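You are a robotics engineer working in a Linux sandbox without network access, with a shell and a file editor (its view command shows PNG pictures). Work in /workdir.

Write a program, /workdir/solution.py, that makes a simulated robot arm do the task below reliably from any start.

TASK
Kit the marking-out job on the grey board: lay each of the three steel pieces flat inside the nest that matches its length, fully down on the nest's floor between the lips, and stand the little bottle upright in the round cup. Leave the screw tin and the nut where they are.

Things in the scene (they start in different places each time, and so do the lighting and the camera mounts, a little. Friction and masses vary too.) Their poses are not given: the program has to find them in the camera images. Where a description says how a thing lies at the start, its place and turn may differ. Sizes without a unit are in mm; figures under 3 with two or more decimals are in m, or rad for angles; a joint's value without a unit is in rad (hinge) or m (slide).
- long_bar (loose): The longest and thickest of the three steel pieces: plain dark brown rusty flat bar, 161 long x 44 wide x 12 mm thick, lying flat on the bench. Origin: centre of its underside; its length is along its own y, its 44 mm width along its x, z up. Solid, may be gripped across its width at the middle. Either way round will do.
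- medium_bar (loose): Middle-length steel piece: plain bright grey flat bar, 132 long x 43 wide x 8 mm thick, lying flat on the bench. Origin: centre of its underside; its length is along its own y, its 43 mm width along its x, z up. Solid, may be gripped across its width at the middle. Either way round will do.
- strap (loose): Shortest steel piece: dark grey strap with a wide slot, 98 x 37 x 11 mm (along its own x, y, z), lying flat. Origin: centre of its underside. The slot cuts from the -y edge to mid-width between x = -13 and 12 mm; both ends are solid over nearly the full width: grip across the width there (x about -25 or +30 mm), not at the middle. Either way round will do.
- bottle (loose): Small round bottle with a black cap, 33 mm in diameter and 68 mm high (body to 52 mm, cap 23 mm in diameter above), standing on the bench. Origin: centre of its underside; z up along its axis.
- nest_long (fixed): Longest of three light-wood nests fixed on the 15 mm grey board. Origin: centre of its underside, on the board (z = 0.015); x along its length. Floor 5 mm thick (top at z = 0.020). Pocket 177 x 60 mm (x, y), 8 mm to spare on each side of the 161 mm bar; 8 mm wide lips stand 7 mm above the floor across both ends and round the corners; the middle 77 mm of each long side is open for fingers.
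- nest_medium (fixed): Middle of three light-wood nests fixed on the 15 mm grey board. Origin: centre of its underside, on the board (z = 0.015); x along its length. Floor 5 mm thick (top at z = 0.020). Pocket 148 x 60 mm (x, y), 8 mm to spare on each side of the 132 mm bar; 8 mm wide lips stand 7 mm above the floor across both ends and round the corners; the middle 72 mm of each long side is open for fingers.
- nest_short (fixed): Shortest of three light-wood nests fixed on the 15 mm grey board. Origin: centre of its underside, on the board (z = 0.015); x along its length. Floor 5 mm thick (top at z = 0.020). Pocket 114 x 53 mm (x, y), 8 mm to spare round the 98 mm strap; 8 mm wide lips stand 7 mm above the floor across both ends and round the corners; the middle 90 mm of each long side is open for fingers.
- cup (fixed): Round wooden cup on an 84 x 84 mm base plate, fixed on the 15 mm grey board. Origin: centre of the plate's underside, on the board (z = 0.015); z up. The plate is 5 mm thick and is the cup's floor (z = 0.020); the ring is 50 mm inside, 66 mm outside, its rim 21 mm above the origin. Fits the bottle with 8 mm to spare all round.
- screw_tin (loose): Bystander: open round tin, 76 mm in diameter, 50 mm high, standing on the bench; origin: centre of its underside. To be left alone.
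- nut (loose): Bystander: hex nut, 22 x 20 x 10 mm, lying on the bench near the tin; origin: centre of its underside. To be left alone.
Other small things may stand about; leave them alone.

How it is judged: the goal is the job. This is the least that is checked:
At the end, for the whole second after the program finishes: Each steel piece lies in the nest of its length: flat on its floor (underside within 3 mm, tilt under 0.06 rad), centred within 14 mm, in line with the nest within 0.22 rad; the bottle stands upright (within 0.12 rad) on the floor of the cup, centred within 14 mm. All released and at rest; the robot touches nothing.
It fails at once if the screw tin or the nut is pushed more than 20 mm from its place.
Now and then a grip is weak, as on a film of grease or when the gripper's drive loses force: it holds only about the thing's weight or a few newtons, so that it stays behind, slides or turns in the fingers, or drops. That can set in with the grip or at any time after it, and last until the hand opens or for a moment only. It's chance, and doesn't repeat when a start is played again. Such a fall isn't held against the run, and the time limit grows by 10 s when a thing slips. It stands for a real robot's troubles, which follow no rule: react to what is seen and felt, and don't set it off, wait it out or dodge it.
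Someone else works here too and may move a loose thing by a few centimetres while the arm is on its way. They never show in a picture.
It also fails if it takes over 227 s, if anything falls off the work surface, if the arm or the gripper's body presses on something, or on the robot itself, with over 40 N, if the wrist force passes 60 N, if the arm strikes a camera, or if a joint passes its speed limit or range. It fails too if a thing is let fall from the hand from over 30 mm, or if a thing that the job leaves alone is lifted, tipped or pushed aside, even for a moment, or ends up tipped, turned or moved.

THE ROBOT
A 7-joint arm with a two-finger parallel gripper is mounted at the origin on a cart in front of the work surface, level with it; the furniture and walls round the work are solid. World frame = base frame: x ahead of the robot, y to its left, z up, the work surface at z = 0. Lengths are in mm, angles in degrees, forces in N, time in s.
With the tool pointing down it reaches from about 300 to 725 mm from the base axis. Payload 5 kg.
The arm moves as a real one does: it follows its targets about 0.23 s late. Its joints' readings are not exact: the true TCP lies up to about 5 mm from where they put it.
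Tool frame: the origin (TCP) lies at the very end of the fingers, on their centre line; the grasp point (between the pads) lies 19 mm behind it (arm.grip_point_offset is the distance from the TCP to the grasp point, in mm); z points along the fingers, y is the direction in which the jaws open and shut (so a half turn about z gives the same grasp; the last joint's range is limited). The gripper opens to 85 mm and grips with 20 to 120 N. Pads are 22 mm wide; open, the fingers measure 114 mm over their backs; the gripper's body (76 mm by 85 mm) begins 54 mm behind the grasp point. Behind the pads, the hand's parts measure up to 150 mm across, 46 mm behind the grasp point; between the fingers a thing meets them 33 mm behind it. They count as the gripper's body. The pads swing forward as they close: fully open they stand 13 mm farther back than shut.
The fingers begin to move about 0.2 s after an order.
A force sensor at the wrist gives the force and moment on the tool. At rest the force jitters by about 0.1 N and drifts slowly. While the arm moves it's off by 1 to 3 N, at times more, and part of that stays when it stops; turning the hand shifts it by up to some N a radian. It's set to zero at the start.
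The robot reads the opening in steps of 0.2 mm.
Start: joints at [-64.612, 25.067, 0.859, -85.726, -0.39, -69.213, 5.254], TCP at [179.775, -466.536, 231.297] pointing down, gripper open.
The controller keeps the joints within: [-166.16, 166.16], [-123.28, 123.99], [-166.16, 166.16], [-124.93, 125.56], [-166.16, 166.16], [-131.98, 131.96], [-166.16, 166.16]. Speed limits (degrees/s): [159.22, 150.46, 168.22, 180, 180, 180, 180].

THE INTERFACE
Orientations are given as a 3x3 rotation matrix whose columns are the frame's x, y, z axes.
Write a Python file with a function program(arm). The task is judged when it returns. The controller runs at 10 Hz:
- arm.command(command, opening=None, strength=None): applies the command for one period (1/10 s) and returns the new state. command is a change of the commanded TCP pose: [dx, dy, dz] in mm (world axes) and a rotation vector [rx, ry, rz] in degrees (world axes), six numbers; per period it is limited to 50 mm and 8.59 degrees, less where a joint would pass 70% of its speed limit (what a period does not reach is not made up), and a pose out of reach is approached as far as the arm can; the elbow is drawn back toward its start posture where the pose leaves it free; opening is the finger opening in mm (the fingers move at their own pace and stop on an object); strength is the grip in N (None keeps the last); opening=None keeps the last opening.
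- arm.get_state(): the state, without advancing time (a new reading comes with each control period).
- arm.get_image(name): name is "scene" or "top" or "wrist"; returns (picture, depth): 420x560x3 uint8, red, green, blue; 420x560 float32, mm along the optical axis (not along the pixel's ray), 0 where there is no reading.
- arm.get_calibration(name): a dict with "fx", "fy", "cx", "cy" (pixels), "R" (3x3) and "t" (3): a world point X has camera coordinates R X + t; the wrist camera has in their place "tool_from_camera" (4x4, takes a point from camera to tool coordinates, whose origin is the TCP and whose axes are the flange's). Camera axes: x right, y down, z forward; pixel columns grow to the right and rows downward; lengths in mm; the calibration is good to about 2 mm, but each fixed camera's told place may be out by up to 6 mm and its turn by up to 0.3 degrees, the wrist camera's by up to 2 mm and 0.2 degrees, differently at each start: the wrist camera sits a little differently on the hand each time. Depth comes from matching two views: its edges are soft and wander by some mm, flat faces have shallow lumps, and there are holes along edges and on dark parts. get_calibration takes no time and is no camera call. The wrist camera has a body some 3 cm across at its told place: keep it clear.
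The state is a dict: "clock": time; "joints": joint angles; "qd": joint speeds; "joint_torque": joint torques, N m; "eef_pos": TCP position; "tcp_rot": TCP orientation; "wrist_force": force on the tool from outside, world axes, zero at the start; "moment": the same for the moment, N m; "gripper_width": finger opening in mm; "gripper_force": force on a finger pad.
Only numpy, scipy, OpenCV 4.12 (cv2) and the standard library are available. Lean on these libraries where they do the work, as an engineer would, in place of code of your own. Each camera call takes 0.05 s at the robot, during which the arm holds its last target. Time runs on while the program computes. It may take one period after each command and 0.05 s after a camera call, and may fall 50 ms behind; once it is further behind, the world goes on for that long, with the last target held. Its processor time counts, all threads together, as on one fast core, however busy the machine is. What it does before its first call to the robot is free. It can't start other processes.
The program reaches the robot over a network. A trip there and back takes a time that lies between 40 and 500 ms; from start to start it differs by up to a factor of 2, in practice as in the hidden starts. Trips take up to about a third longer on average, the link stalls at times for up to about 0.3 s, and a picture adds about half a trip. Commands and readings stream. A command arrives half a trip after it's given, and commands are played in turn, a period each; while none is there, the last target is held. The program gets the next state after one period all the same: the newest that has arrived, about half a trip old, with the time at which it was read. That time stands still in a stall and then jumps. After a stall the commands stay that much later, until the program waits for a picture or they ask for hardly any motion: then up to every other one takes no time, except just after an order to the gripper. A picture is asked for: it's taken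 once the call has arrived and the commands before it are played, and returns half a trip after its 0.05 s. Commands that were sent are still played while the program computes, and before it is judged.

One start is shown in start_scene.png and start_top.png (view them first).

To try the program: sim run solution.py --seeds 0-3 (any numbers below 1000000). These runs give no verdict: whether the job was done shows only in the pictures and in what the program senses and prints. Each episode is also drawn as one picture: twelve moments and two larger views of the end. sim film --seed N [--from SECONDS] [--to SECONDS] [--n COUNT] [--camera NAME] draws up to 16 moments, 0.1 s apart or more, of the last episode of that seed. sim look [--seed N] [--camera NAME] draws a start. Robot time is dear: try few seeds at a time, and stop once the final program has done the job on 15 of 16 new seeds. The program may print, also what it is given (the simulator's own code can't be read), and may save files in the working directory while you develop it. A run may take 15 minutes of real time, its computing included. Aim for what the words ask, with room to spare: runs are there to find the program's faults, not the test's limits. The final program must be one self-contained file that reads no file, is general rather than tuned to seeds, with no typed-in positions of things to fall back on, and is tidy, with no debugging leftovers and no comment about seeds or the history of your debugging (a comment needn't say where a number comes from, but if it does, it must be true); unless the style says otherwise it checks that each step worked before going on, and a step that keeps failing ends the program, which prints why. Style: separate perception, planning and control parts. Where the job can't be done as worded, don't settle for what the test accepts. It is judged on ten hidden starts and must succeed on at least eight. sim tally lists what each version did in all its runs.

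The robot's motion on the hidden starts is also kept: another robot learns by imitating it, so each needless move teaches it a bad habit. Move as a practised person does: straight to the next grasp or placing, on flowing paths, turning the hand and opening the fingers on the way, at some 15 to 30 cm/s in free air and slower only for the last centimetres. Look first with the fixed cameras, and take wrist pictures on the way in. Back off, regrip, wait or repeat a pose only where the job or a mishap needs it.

View /workdir/start_scene.png

View /workdir/start_top.png

```bash
cd /workdir; ls -la; sim --help; sim run --help; nproc; python3 -c "import scipy,cv2,numpy;print(scipy.__version__,cv2.__version__,numpy.__version__)"; python3 -c "import matplotlib"
```

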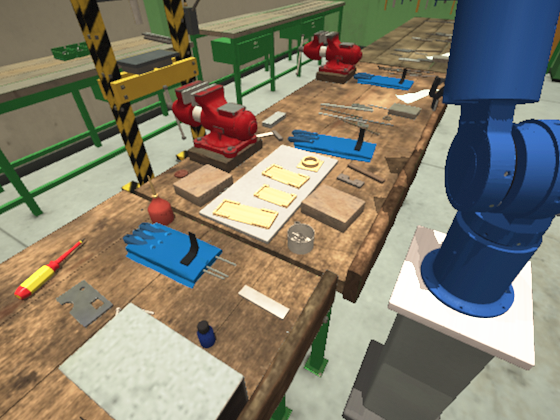

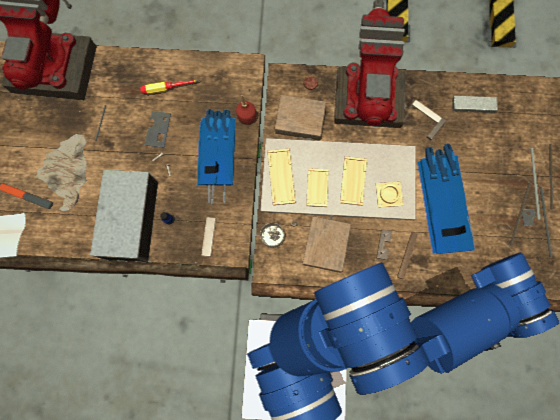

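```text
total 756
drwxr-xr-x  3 agent agent   4096 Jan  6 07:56 .
drwxr-xr-x 23 root  root    4096 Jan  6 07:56 ..
drwxr-xr-x  2 agent agent   4096 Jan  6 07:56 pics
-rw-r--r--  1 agent agent 372721 Jan  1  1970 start_scene.png
-rw-r--r--  1 agent agent 385728 Jan  1  1970 start_top.png
usage: sim [-h] {run,look,film,tally} ...

positional arguments:
  {run,look,film,tally}

options:
  -h, --help            show this help message and exit
usage: sim run [-h] [--seeds SEEDS] [--film] program

positional arguments:
  program

options:
  -h, --help     show this help message and exit
  --seeds SEEDS
  --film
4
1.16.1 4.12.0 2.3.5
Traceback (most recent call last):
  File "<string>", line 1, in <module>
    import matplotlib
ModuleNotFoundError: No module named 'matplotlib'
```

```bash
cd /workdir; mkdir -p data; sim look --help; sim film --help; cat > grab.py <<'E'
import numpy as np, pickle, time, os
def program(arm):
    d={}
    for n in ("top","scene","wrist"):
        d[n]=arm.get_image(n); d[n+"_cal"]=arm.get_calibration(n)
    d["state"]=arm.get_state()
    print(d["state"], d["top_cal"], d["scene_cal"], d["wrist_cal"], arm.grip_point_offset)
    k=0
    while os.path.exists(f"data/g{k}.pkl"): k+=1
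    pickle.dump(d,open(f"data/g{k}.pkl","wb"))
    print(k)
E
time sim run grab.py --seeds 0-0; ls -R . 
```

```text
usage: sim look [-h] [--seed SEED] [--camera CAMERA]

options:
  -h, --help       show this help message and exit
  --seed SEED
  --camera CAMERA
usage: sim film [-h] [--seed SEED] [--from START] [--to STOP] [--n N]
                [--camera CAMERA]

options:
  -h, --help       show this help message and exit
  --seed SEED
  --from START
  --to STOP
  --n N
  --camera CAMERA
seed 0: ran (3.07 s, 0.05 s of it while the program computed)
  peaks (forces smoothed over 0.04 s; joint_speed as a share of its limit): {'wrist_N': 0.02, 'joint_speed': 0.0}
  printed:
    {'clock': 1.55, 'joints': array([-64.61264234,  25.1013215 ,   0.86282913, -85.76188325,
            -0.38566333, -69.21331691,   5.2541705 ]), 'qd': array([-0.00256107, -0.00160465,  0.02693007, -0.12174597,  0.02831631,
           -0.12656425,  0.18772252]), 'joint_torque': array([ 2.99197300e-02, -7.99751350e+01, -3.38696202e+00,  2.97528959e+01,
           -1.07653756e+00,  2.08283402e-02,  2.90850129e-02]), 'eef_pos': array([ 179.66609674, -466.19390014,  230.79081341]), 'tcp_rot': array([[ 3.59644930e-01, -9.33089113e-01, -4.80959982e-04],
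           [-9.33088348e-01, -3.59645251e-01,  1.19481119e-03],
           [-1.28784029e-03,  1.90703670e-05, -9.99999171e-01]]), 'wrist_force': array([ 0.09717919, -0.10510178, -0.06756684]), 'moment': array([-0.00074386, -0.00312583, -0.00117663]), 'gripper_force': 0.0, 'gripper_width': 85.48499999999999} {'fx': 468.1143464521347, 'fy': 468.1143464521347, 'cx': 293.8212516754566, 'cy': 207.5478803690778, 'R': array([[-0.00325286, -0.99999415,  0.00106122],
           [-0.97715235,  0.00295302, -0.21251955],
           [ 0.21251517, -0.00172827, -0.97715624]]), 't': array([  49.47305322,  516.11666041, 1474.16833436])} {'fx': 307.0985051065304, 'fy': 307.0985051065304, 'cx': 285.0382947452126, 'cy': 210.98940175500533, 'R': array([[-0.87992282, -0.47470007, -0.01989181],
           [-0.28352258,  0.55822305, -0.77974482],
           [ 0.38124898, -0.68047548, -0.62578138]]), 't': array([436.79280413, 159.72515104, 768.09162532])} {'fx': 410.8058378989813, 'fy': 410.8058378989813, 'cx': 280.2533810054173, 'cy': 208.99491920960435, 'tool_from_camera': array([[ 8.40646422e-04, -9.45551277e-01, -3.25472081e-01,
             8.48045771e+01],
           [ 9.99999340e-01,  5.39874564e-04,  1.01442429e-03,
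             8.82510941e+00],
           [-7.83476083e-04, -3.25472719e-01,  9.45551107e-01,
            -1.42451865e+02],
           [ 0.00000000e+00,  0.00000000e+00,  0.00000000e+00,
             1.00000000e+00]])} 18.700000000000003
    0
1 run
.:
data
grab.py
pics
start_scene.png
start_top.png

./data:
g0.pkl

./pics:

real	0m50.555s
user	0m0.035s
sys	0m0.013s
```

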